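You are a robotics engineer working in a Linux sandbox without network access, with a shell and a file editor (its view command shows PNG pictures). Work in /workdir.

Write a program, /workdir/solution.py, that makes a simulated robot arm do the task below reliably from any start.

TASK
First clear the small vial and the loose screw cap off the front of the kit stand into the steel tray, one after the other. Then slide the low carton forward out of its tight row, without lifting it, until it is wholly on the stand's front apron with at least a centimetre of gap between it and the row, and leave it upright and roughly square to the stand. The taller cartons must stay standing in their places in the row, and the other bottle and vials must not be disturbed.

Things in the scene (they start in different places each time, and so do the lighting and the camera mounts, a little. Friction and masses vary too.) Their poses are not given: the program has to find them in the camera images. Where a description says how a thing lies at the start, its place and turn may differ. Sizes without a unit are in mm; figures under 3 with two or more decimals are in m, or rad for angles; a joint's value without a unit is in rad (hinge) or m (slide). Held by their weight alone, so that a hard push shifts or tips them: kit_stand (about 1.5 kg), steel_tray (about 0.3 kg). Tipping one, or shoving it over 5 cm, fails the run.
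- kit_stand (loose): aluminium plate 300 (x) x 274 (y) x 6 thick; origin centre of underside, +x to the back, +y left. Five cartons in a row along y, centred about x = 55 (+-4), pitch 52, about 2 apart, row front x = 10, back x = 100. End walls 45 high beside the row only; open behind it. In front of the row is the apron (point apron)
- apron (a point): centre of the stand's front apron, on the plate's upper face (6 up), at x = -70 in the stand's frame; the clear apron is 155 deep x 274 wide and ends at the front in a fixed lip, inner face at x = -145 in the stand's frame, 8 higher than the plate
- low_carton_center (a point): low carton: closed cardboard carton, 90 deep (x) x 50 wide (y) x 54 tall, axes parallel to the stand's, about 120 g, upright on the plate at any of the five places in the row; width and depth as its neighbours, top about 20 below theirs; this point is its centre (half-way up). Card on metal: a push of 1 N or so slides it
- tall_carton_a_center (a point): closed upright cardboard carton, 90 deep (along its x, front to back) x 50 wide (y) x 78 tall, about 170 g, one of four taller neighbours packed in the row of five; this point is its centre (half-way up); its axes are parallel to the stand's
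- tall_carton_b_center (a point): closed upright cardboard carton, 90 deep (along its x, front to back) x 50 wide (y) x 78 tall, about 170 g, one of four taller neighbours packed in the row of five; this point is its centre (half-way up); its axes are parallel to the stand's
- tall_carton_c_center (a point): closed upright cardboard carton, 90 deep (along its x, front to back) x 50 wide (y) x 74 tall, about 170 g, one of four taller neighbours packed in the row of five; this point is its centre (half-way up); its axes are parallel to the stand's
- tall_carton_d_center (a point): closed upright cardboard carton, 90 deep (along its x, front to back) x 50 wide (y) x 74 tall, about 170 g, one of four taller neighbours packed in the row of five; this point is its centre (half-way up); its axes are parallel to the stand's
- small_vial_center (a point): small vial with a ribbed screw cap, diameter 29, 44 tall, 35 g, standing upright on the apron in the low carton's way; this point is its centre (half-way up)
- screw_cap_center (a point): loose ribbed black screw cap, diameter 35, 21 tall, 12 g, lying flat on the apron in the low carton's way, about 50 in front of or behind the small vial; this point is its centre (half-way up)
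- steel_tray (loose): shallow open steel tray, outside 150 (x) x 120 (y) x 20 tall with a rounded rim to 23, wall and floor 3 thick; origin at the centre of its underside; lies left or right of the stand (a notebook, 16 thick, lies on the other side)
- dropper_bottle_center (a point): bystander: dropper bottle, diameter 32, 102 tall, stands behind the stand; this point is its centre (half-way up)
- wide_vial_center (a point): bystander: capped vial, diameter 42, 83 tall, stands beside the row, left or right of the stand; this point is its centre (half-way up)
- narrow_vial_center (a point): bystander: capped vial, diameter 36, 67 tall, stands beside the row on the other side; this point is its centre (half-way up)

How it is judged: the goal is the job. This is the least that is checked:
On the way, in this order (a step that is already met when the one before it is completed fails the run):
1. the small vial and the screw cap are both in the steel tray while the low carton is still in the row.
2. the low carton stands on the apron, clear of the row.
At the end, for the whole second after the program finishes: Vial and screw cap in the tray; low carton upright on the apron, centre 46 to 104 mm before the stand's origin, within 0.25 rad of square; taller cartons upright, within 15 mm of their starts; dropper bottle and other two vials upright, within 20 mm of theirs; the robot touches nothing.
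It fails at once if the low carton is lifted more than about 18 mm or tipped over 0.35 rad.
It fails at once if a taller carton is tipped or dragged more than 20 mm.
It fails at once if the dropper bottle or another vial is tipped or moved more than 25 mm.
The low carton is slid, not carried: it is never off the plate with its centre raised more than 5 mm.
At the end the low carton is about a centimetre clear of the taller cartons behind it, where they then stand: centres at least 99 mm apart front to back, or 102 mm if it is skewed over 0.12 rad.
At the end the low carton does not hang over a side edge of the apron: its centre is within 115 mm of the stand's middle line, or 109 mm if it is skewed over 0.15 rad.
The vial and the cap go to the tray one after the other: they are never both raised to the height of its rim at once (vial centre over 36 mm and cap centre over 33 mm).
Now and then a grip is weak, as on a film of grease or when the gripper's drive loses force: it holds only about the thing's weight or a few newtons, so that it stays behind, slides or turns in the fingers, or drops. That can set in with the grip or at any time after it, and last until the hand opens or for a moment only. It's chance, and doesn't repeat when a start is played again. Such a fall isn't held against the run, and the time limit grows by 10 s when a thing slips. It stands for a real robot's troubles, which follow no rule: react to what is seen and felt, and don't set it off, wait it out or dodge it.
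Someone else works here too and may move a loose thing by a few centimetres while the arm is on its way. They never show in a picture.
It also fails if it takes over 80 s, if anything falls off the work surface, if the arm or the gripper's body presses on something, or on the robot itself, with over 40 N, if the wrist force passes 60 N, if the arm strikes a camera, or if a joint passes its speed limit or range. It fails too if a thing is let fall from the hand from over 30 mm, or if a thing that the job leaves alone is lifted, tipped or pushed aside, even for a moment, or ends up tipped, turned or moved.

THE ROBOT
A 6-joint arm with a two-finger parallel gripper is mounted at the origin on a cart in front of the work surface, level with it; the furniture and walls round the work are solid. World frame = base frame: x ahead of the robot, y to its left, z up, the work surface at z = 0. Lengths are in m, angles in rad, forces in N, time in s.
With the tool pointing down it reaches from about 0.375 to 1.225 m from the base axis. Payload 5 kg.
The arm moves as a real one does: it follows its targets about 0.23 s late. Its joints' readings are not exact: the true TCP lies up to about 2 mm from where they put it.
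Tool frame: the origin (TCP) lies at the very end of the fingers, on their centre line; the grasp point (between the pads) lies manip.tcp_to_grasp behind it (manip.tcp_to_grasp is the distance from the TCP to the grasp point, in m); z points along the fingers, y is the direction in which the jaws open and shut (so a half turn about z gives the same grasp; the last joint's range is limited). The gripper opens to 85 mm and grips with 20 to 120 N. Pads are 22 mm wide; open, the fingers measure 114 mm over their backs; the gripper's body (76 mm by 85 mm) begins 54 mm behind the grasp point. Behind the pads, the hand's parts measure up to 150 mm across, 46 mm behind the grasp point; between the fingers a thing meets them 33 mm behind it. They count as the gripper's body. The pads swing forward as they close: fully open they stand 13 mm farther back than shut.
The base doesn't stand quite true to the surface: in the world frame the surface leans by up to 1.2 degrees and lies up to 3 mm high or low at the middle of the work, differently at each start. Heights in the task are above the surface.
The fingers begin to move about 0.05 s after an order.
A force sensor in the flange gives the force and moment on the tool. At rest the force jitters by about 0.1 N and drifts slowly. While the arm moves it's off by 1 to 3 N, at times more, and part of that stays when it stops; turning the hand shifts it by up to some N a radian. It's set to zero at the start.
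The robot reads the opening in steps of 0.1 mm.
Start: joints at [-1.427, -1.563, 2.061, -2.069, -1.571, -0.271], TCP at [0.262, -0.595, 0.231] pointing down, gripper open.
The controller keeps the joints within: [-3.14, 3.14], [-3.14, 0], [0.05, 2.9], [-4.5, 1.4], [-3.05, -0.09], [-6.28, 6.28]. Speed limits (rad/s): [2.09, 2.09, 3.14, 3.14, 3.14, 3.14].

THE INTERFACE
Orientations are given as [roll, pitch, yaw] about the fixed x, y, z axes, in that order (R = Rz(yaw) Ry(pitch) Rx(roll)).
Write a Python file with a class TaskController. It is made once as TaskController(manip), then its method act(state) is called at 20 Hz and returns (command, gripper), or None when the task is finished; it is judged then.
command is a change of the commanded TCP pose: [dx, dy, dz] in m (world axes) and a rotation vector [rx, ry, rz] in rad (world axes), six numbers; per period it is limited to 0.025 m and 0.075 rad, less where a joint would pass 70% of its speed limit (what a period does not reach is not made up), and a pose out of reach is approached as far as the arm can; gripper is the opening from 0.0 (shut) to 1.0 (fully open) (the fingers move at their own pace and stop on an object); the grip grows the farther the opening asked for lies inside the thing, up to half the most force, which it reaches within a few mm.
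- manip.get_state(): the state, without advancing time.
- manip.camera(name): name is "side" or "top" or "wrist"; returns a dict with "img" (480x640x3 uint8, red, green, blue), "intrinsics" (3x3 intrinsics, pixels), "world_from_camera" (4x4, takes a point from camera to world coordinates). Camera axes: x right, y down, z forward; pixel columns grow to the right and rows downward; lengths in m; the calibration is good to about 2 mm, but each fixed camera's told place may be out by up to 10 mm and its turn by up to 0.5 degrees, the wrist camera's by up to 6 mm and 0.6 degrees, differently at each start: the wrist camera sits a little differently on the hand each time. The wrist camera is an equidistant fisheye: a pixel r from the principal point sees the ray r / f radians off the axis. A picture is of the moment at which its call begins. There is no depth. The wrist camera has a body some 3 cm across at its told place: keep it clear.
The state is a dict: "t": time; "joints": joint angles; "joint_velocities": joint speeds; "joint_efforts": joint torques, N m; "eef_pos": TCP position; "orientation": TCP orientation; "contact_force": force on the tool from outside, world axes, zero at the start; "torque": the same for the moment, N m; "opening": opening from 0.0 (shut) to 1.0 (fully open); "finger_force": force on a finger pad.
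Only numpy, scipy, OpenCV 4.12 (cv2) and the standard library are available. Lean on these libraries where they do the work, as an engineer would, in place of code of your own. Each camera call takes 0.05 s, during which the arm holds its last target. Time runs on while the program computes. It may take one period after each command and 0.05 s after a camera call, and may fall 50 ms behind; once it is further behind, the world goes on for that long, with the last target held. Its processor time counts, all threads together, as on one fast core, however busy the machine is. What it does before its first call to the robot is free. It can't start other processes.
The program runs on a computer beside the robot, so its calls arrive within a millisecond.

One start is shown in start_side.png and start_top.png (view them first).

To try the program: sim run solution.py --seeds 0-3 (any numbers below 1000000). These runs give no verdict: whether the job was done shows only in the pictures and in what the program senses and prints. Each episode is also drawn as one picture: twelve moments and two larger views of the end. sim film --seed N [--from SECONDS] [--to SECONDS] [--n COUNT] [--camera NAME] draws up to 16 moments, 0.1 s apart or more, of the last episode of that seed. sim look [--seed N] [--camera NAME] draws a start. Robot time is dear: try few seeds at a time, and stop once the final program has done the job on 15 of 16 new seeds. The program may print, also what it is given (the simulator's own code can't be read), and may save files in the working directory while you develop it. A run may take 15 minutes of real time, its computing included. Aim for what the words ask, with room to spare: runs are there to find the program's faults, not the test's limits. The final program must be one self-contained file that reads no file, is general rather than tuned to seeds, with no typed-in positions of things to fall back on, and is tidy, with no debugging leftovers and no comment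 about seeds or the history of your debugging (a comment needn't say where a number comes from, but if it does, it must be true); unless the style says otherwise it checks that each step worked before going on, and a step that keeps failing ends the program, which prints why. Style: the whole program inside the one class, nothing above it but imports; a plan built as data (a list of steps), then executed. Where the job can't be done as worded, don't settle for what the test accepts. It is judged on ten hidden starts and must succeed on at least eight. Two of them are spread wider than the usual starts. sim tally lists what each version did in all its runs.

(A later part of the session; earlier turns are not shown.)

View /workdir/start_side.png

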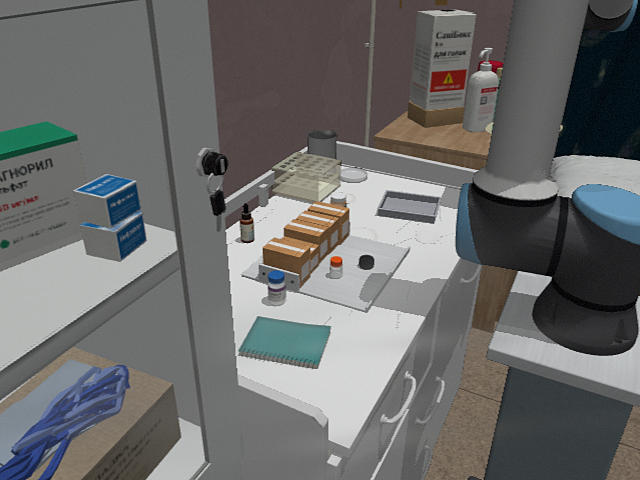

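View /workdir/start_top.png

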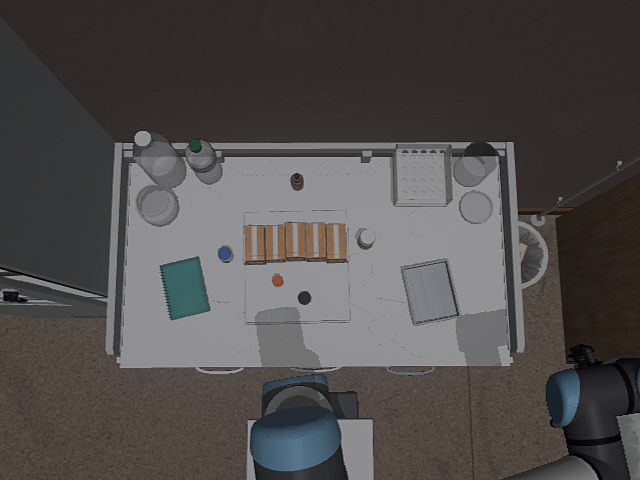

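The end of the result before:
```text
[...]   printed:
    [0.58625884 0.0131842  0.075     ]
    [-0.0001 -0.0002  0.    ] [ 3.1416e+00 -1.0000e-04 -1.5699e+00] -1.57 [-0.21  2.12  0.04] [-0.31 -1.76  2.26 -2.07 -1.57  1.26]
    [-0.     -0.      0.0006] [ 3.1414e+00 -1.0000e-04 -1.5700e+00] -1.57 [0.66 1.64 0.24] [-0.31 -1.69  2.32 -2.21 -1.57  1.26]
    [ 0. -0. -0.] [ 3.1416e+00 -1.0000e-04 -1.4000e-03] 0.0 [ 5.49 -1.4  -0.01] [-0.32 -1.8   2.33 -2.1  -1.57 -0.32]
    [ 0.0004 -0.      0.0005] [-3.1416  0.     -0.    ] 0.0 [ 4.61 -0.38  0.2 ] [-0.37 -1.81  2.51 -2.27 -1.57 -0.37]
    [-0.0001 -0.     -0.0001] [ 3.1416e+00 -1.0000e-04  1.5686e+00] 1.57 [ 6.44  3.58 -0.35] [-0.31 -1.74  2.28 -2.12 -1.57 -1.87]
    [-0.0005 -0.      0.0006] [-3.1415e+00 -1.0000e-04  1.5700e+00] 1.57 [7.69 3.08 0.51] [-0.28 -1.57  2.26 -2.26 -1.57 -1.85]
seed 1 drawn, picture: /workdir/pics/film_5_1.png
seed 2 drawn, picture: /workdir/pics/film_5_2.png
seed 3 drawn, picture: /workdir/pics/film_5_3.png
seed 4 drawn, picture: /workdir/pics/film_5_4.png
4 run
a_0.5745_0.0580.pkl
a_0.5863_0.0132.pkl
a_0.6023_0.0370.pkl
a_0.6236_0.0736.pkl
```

```bash
cd /workdir; python3 -c "
import cv2,numpy as np,pickle,glob
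for k,f in enumerate(sorted(glob.glob('data/a_*'))):
    L,tr=pickle.load(open(f,'rb'))
    I=[c['img'][...,::-1] for n,s,c in L][2:]
    cv2.imwrite(f'm{k}.png',np.vstack([np.hstack(I[0:3]),np.hstack(I[3:6]),np.hstack(I[6:9])]))"
```

View /workdir/m0.png

View /workdir/m1.png

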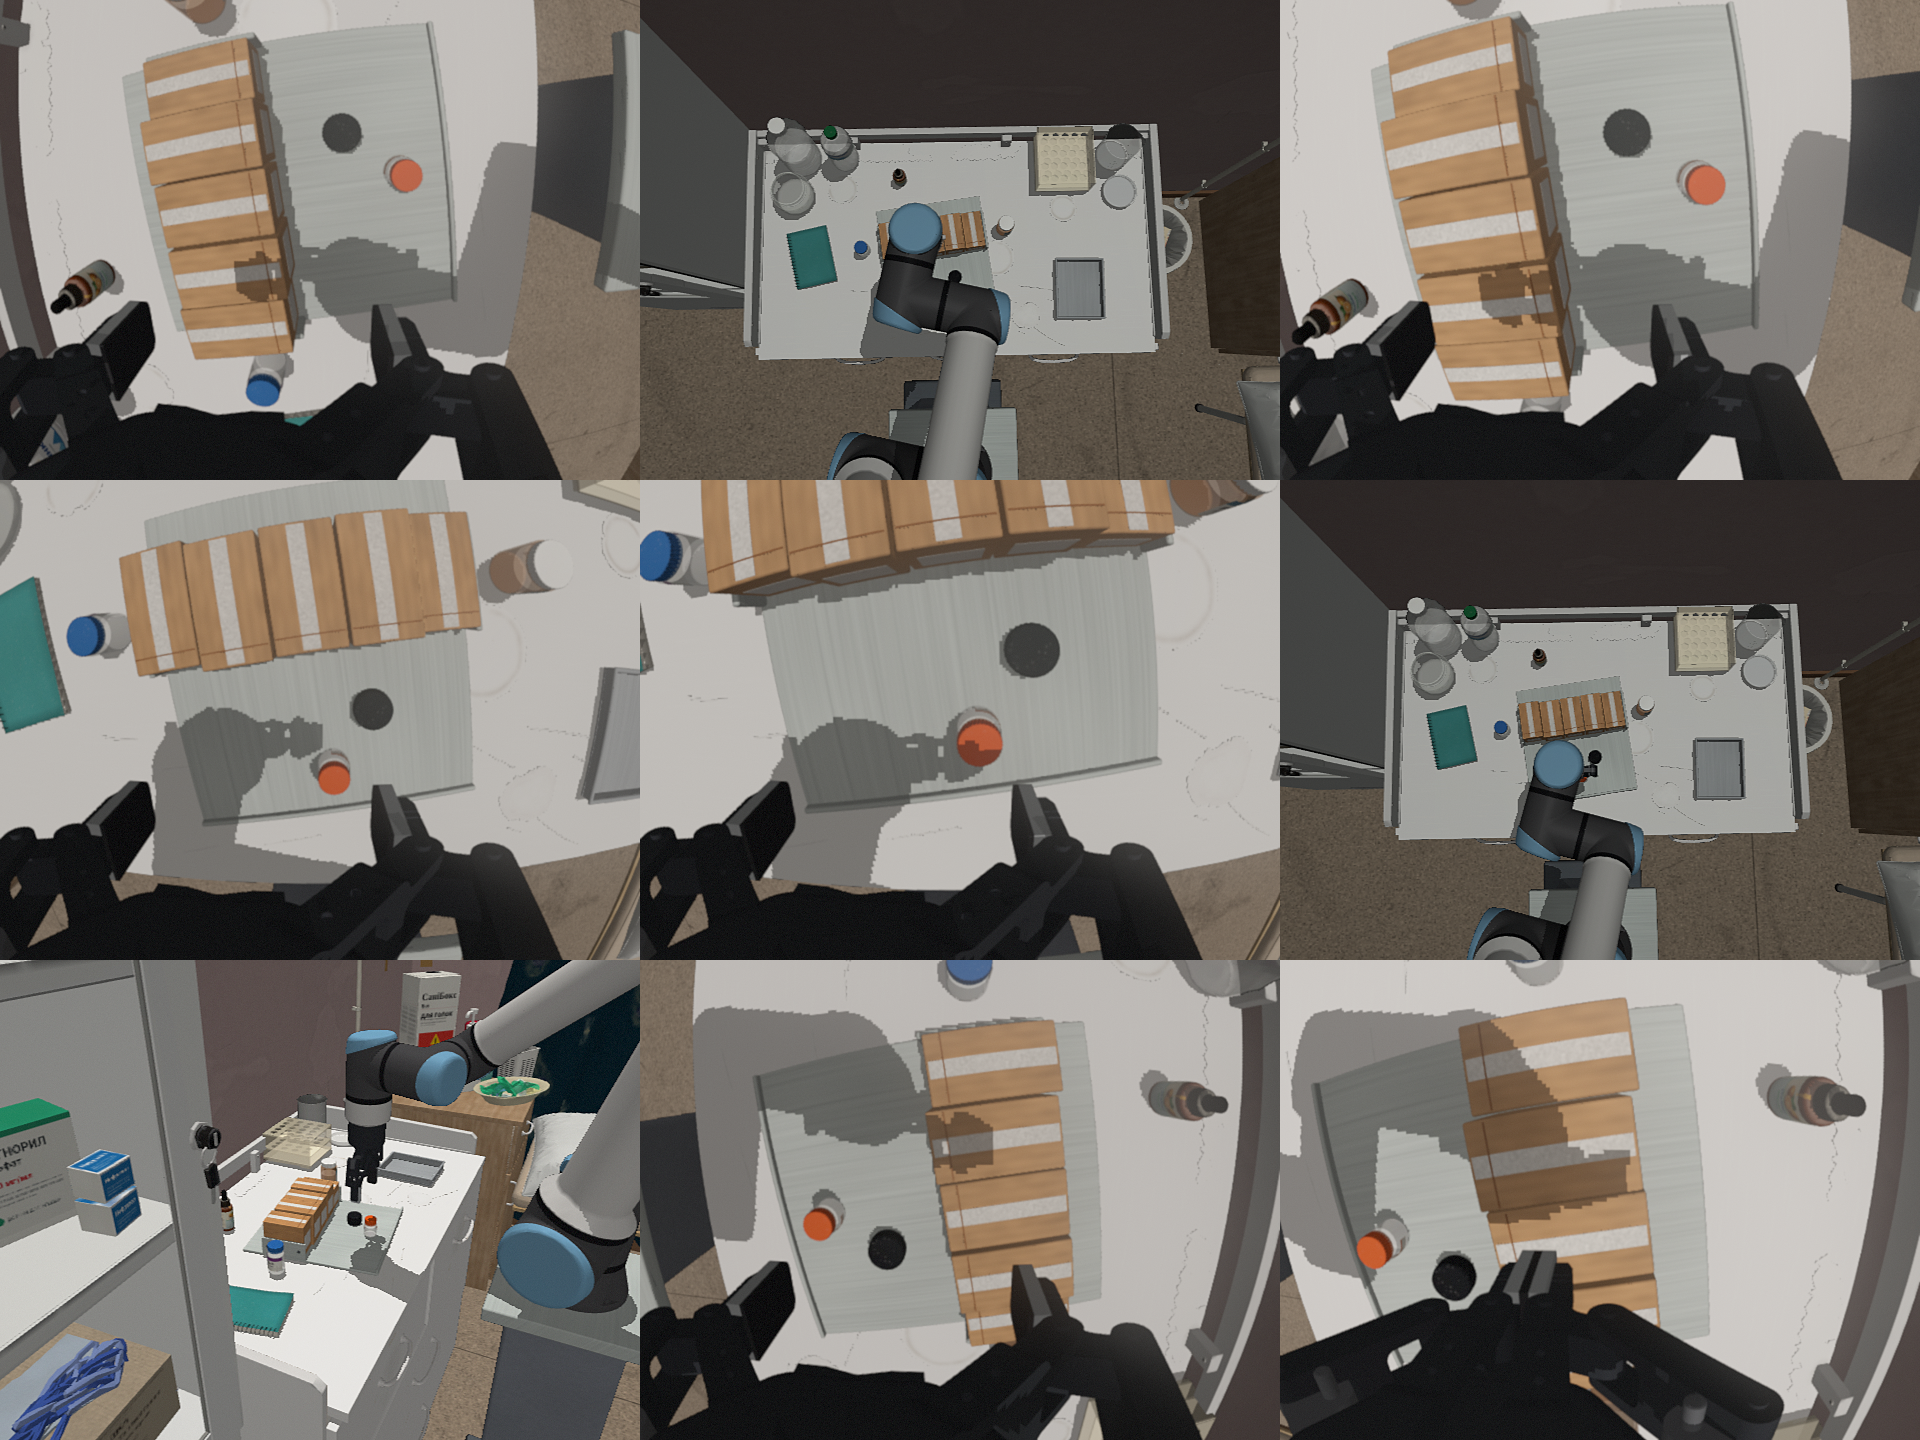

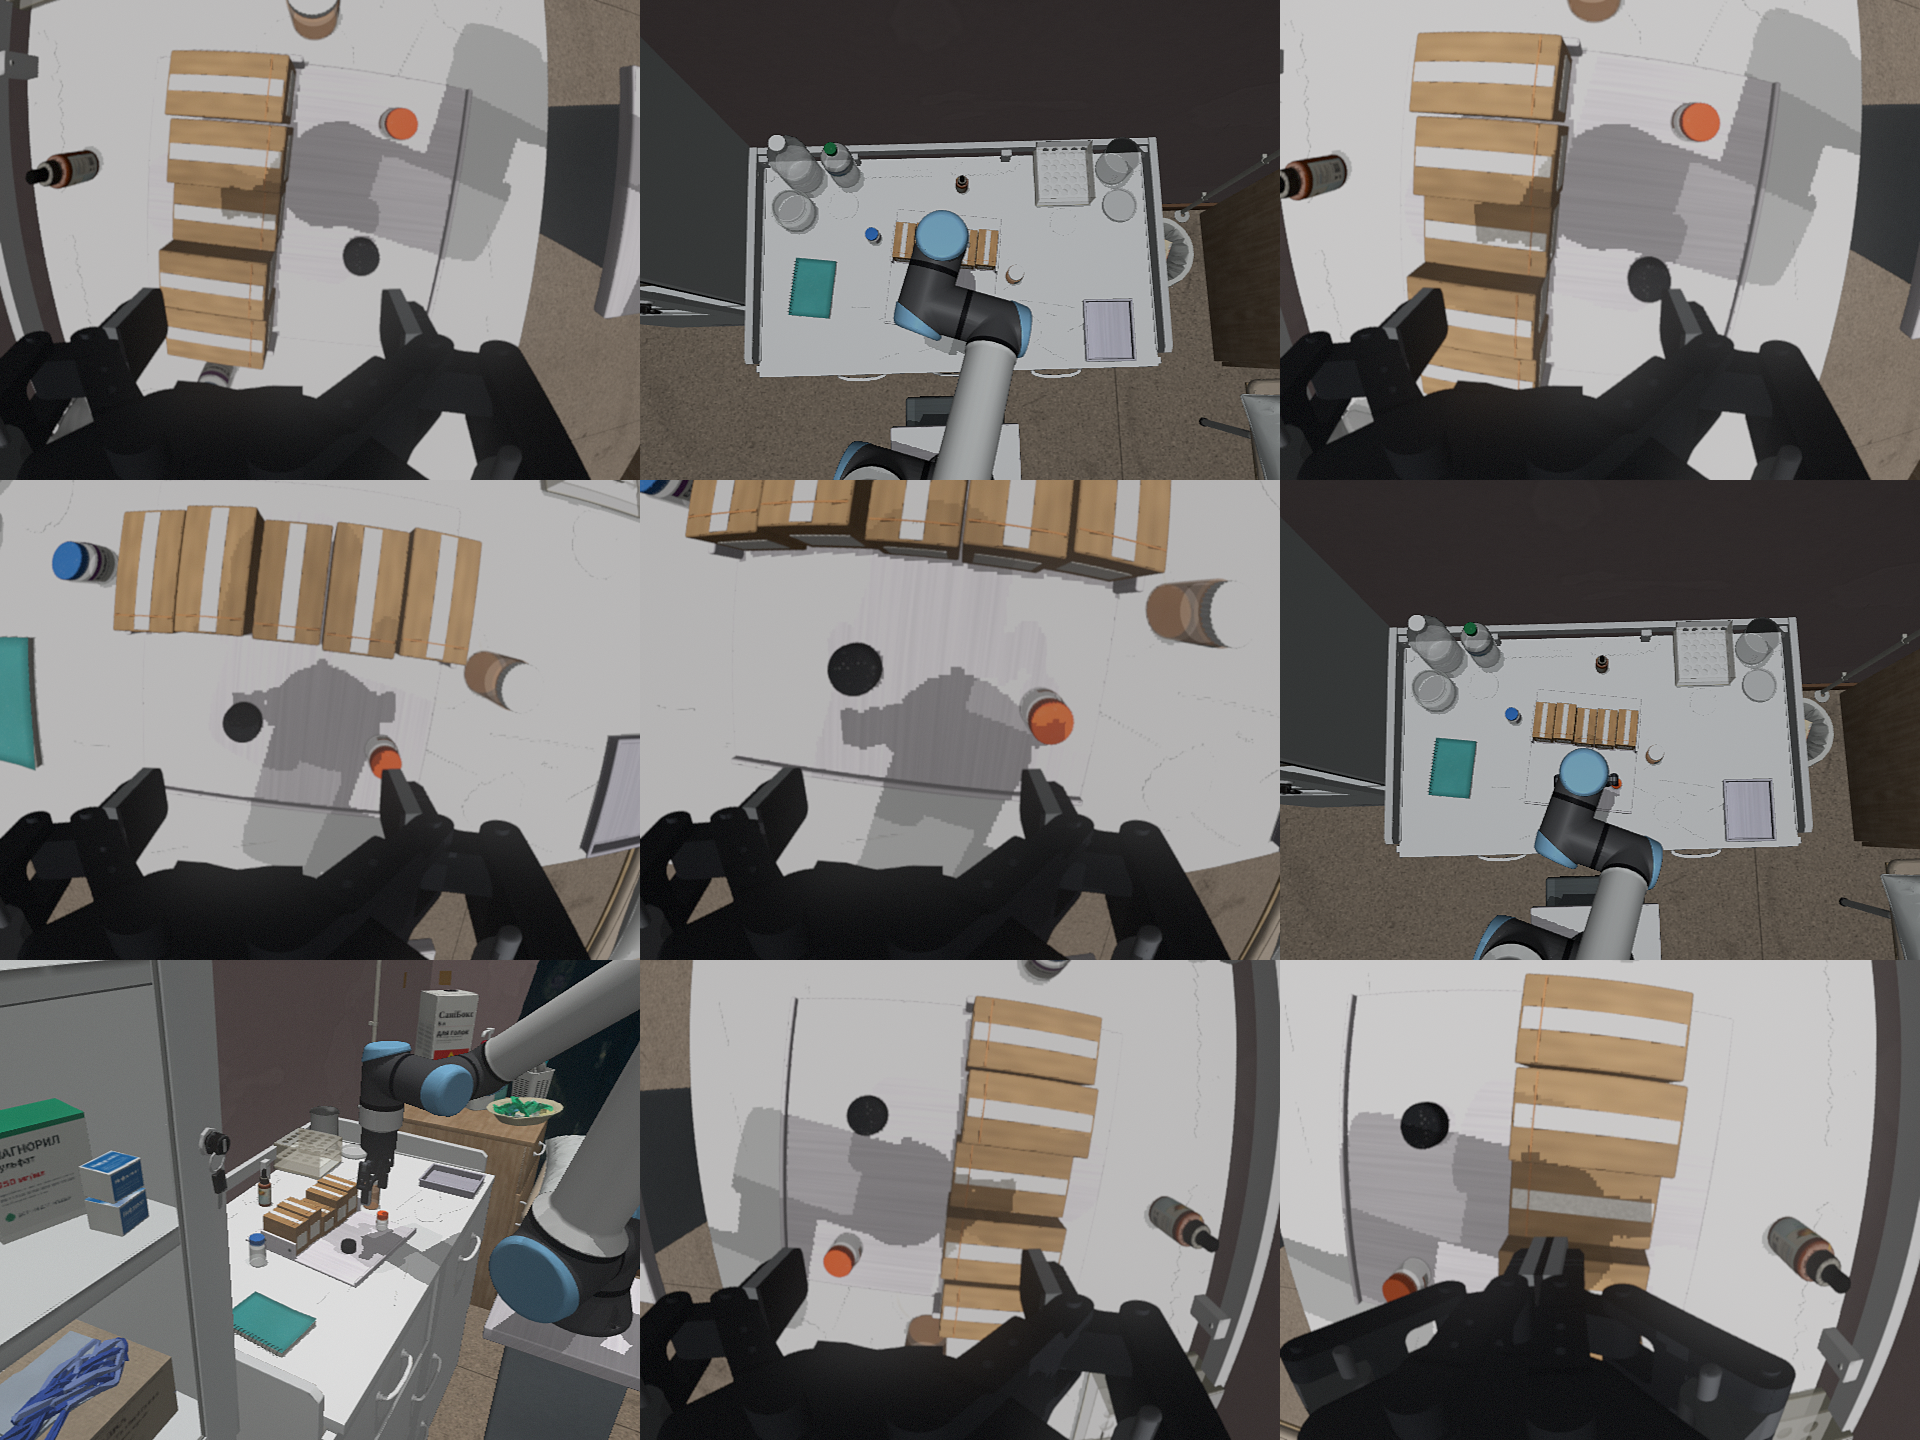

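View /workdir/m2.png

View /workdir/m3.png

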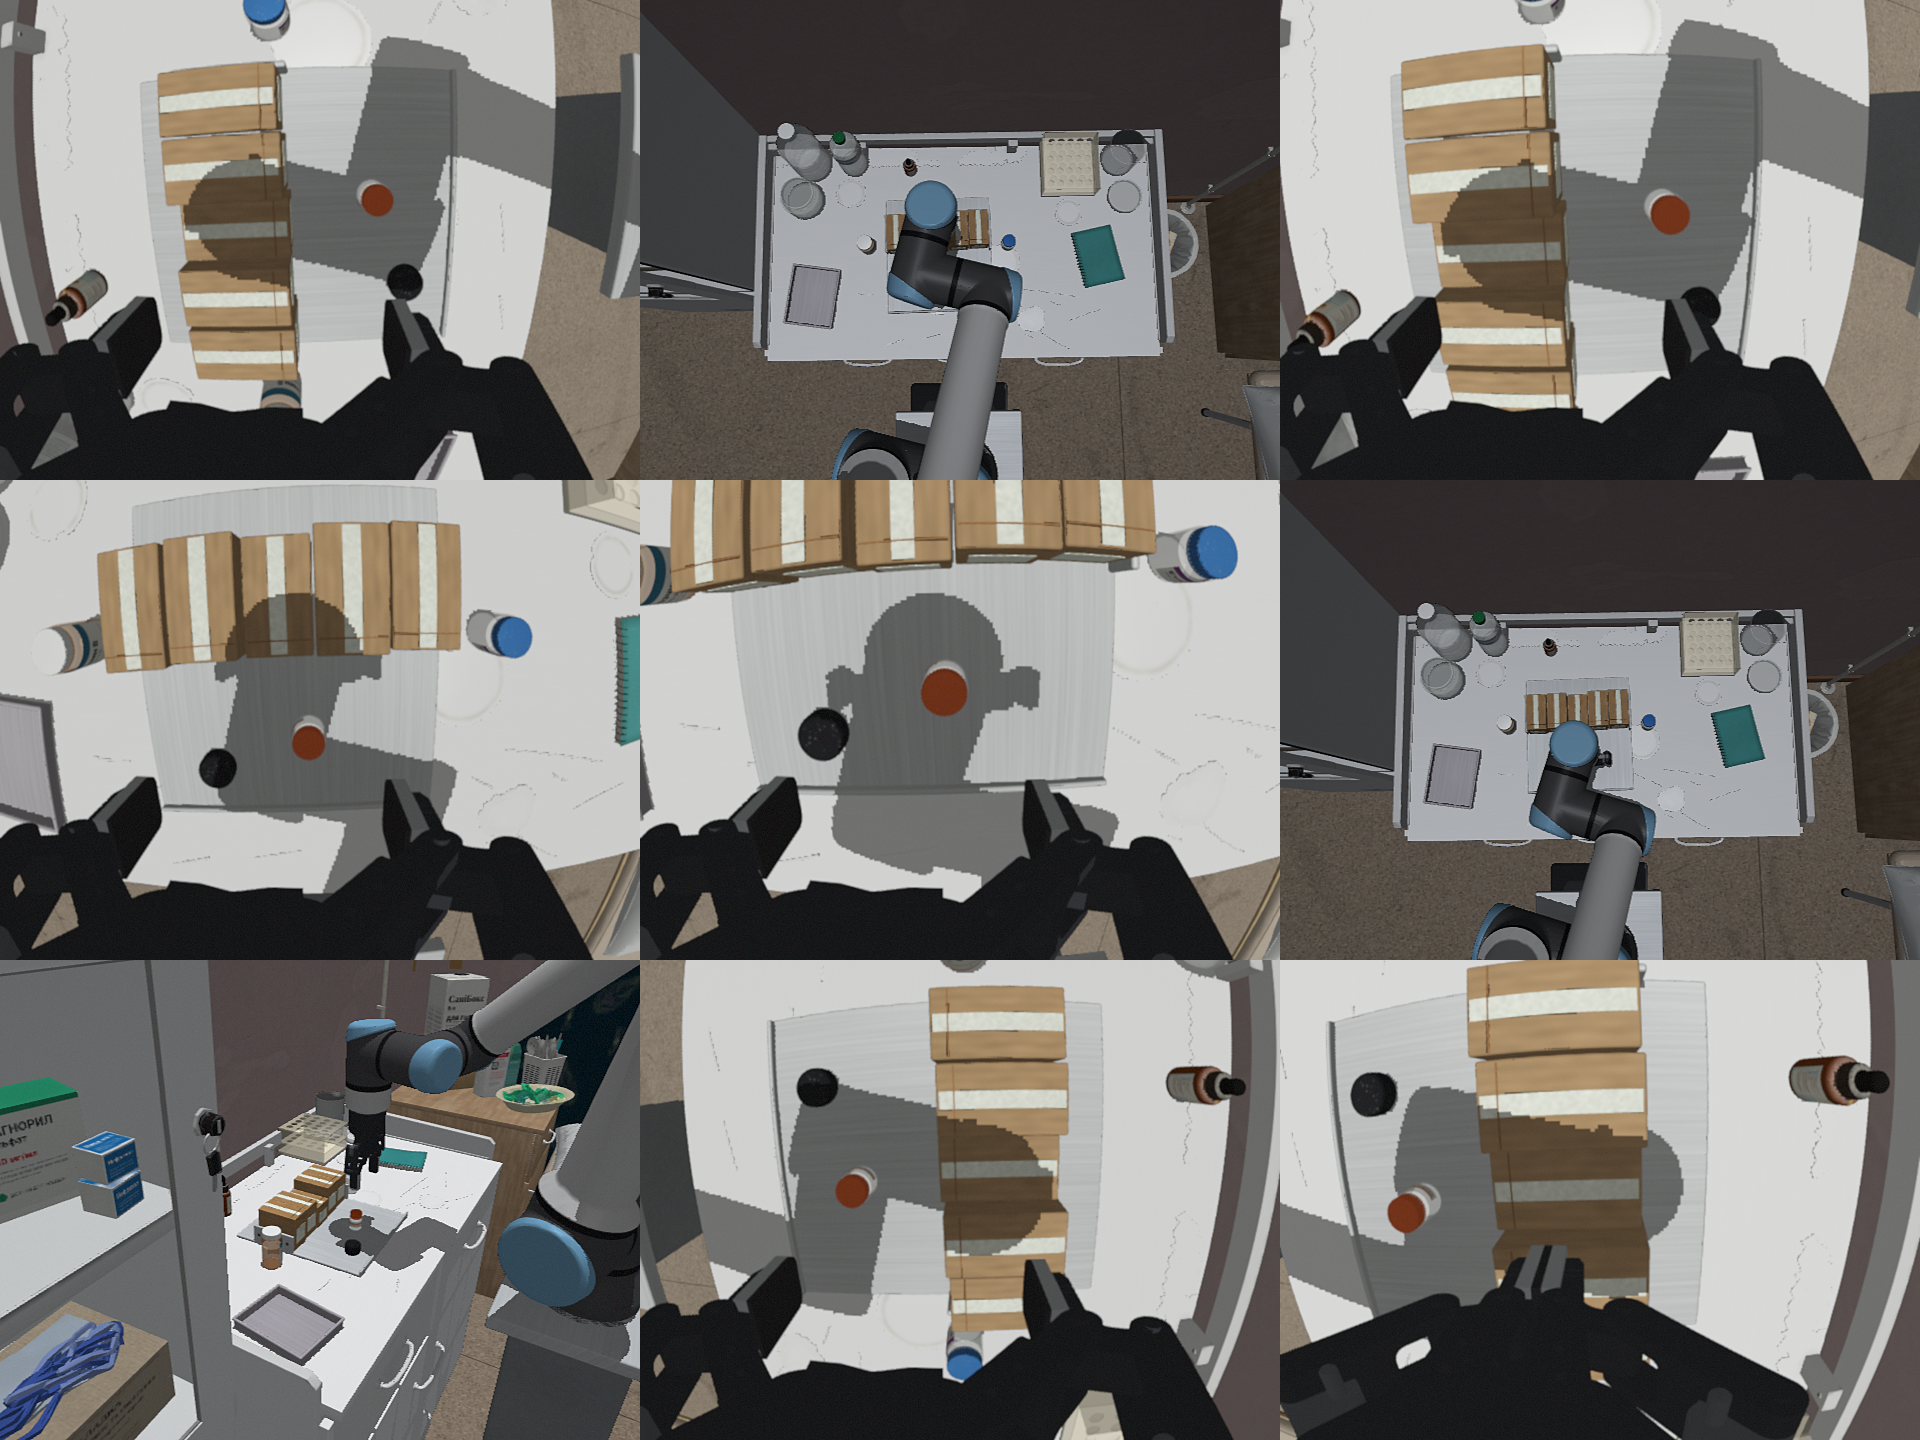

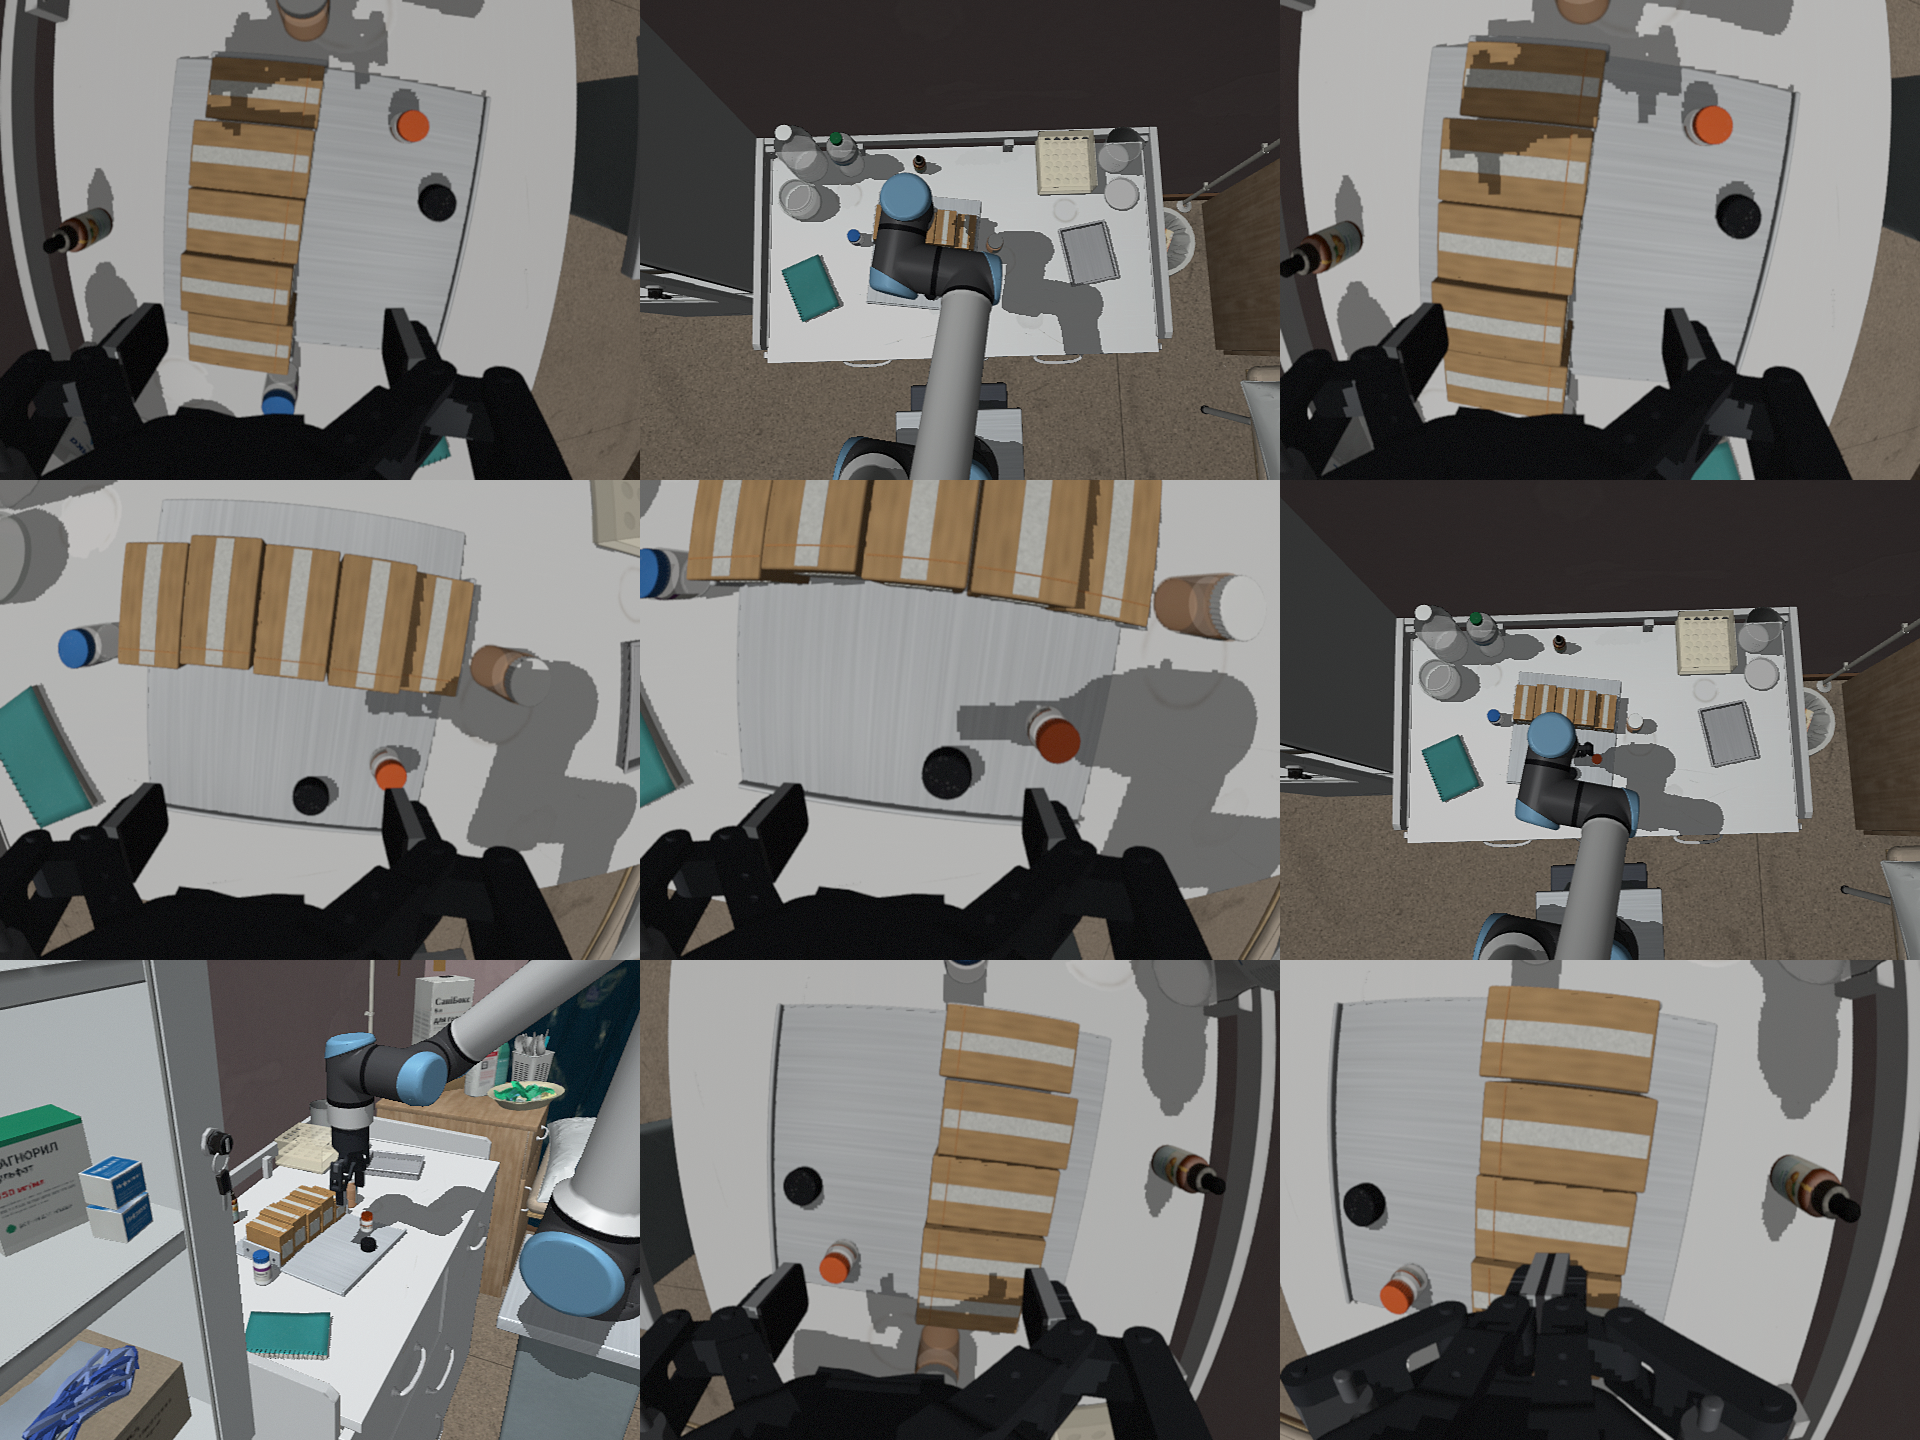

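```bash
cd /workdir; for s in $(seq 10 33); do f=$(sim look --seed $s --camera top | awk '{print $2}'); cp $f data/top_$s.png; done; python3 -c "
import cv2,numpy as np
I=[cv2.imread(f'data/top_{i}.png')[105:385,85:565] for i in range(10,34)]
cv2.imwrite('m.png',np.vstack([np.hstack(I[k:k+4]) for k in range(0,24,4)]))"
```

View /workdir/m.png

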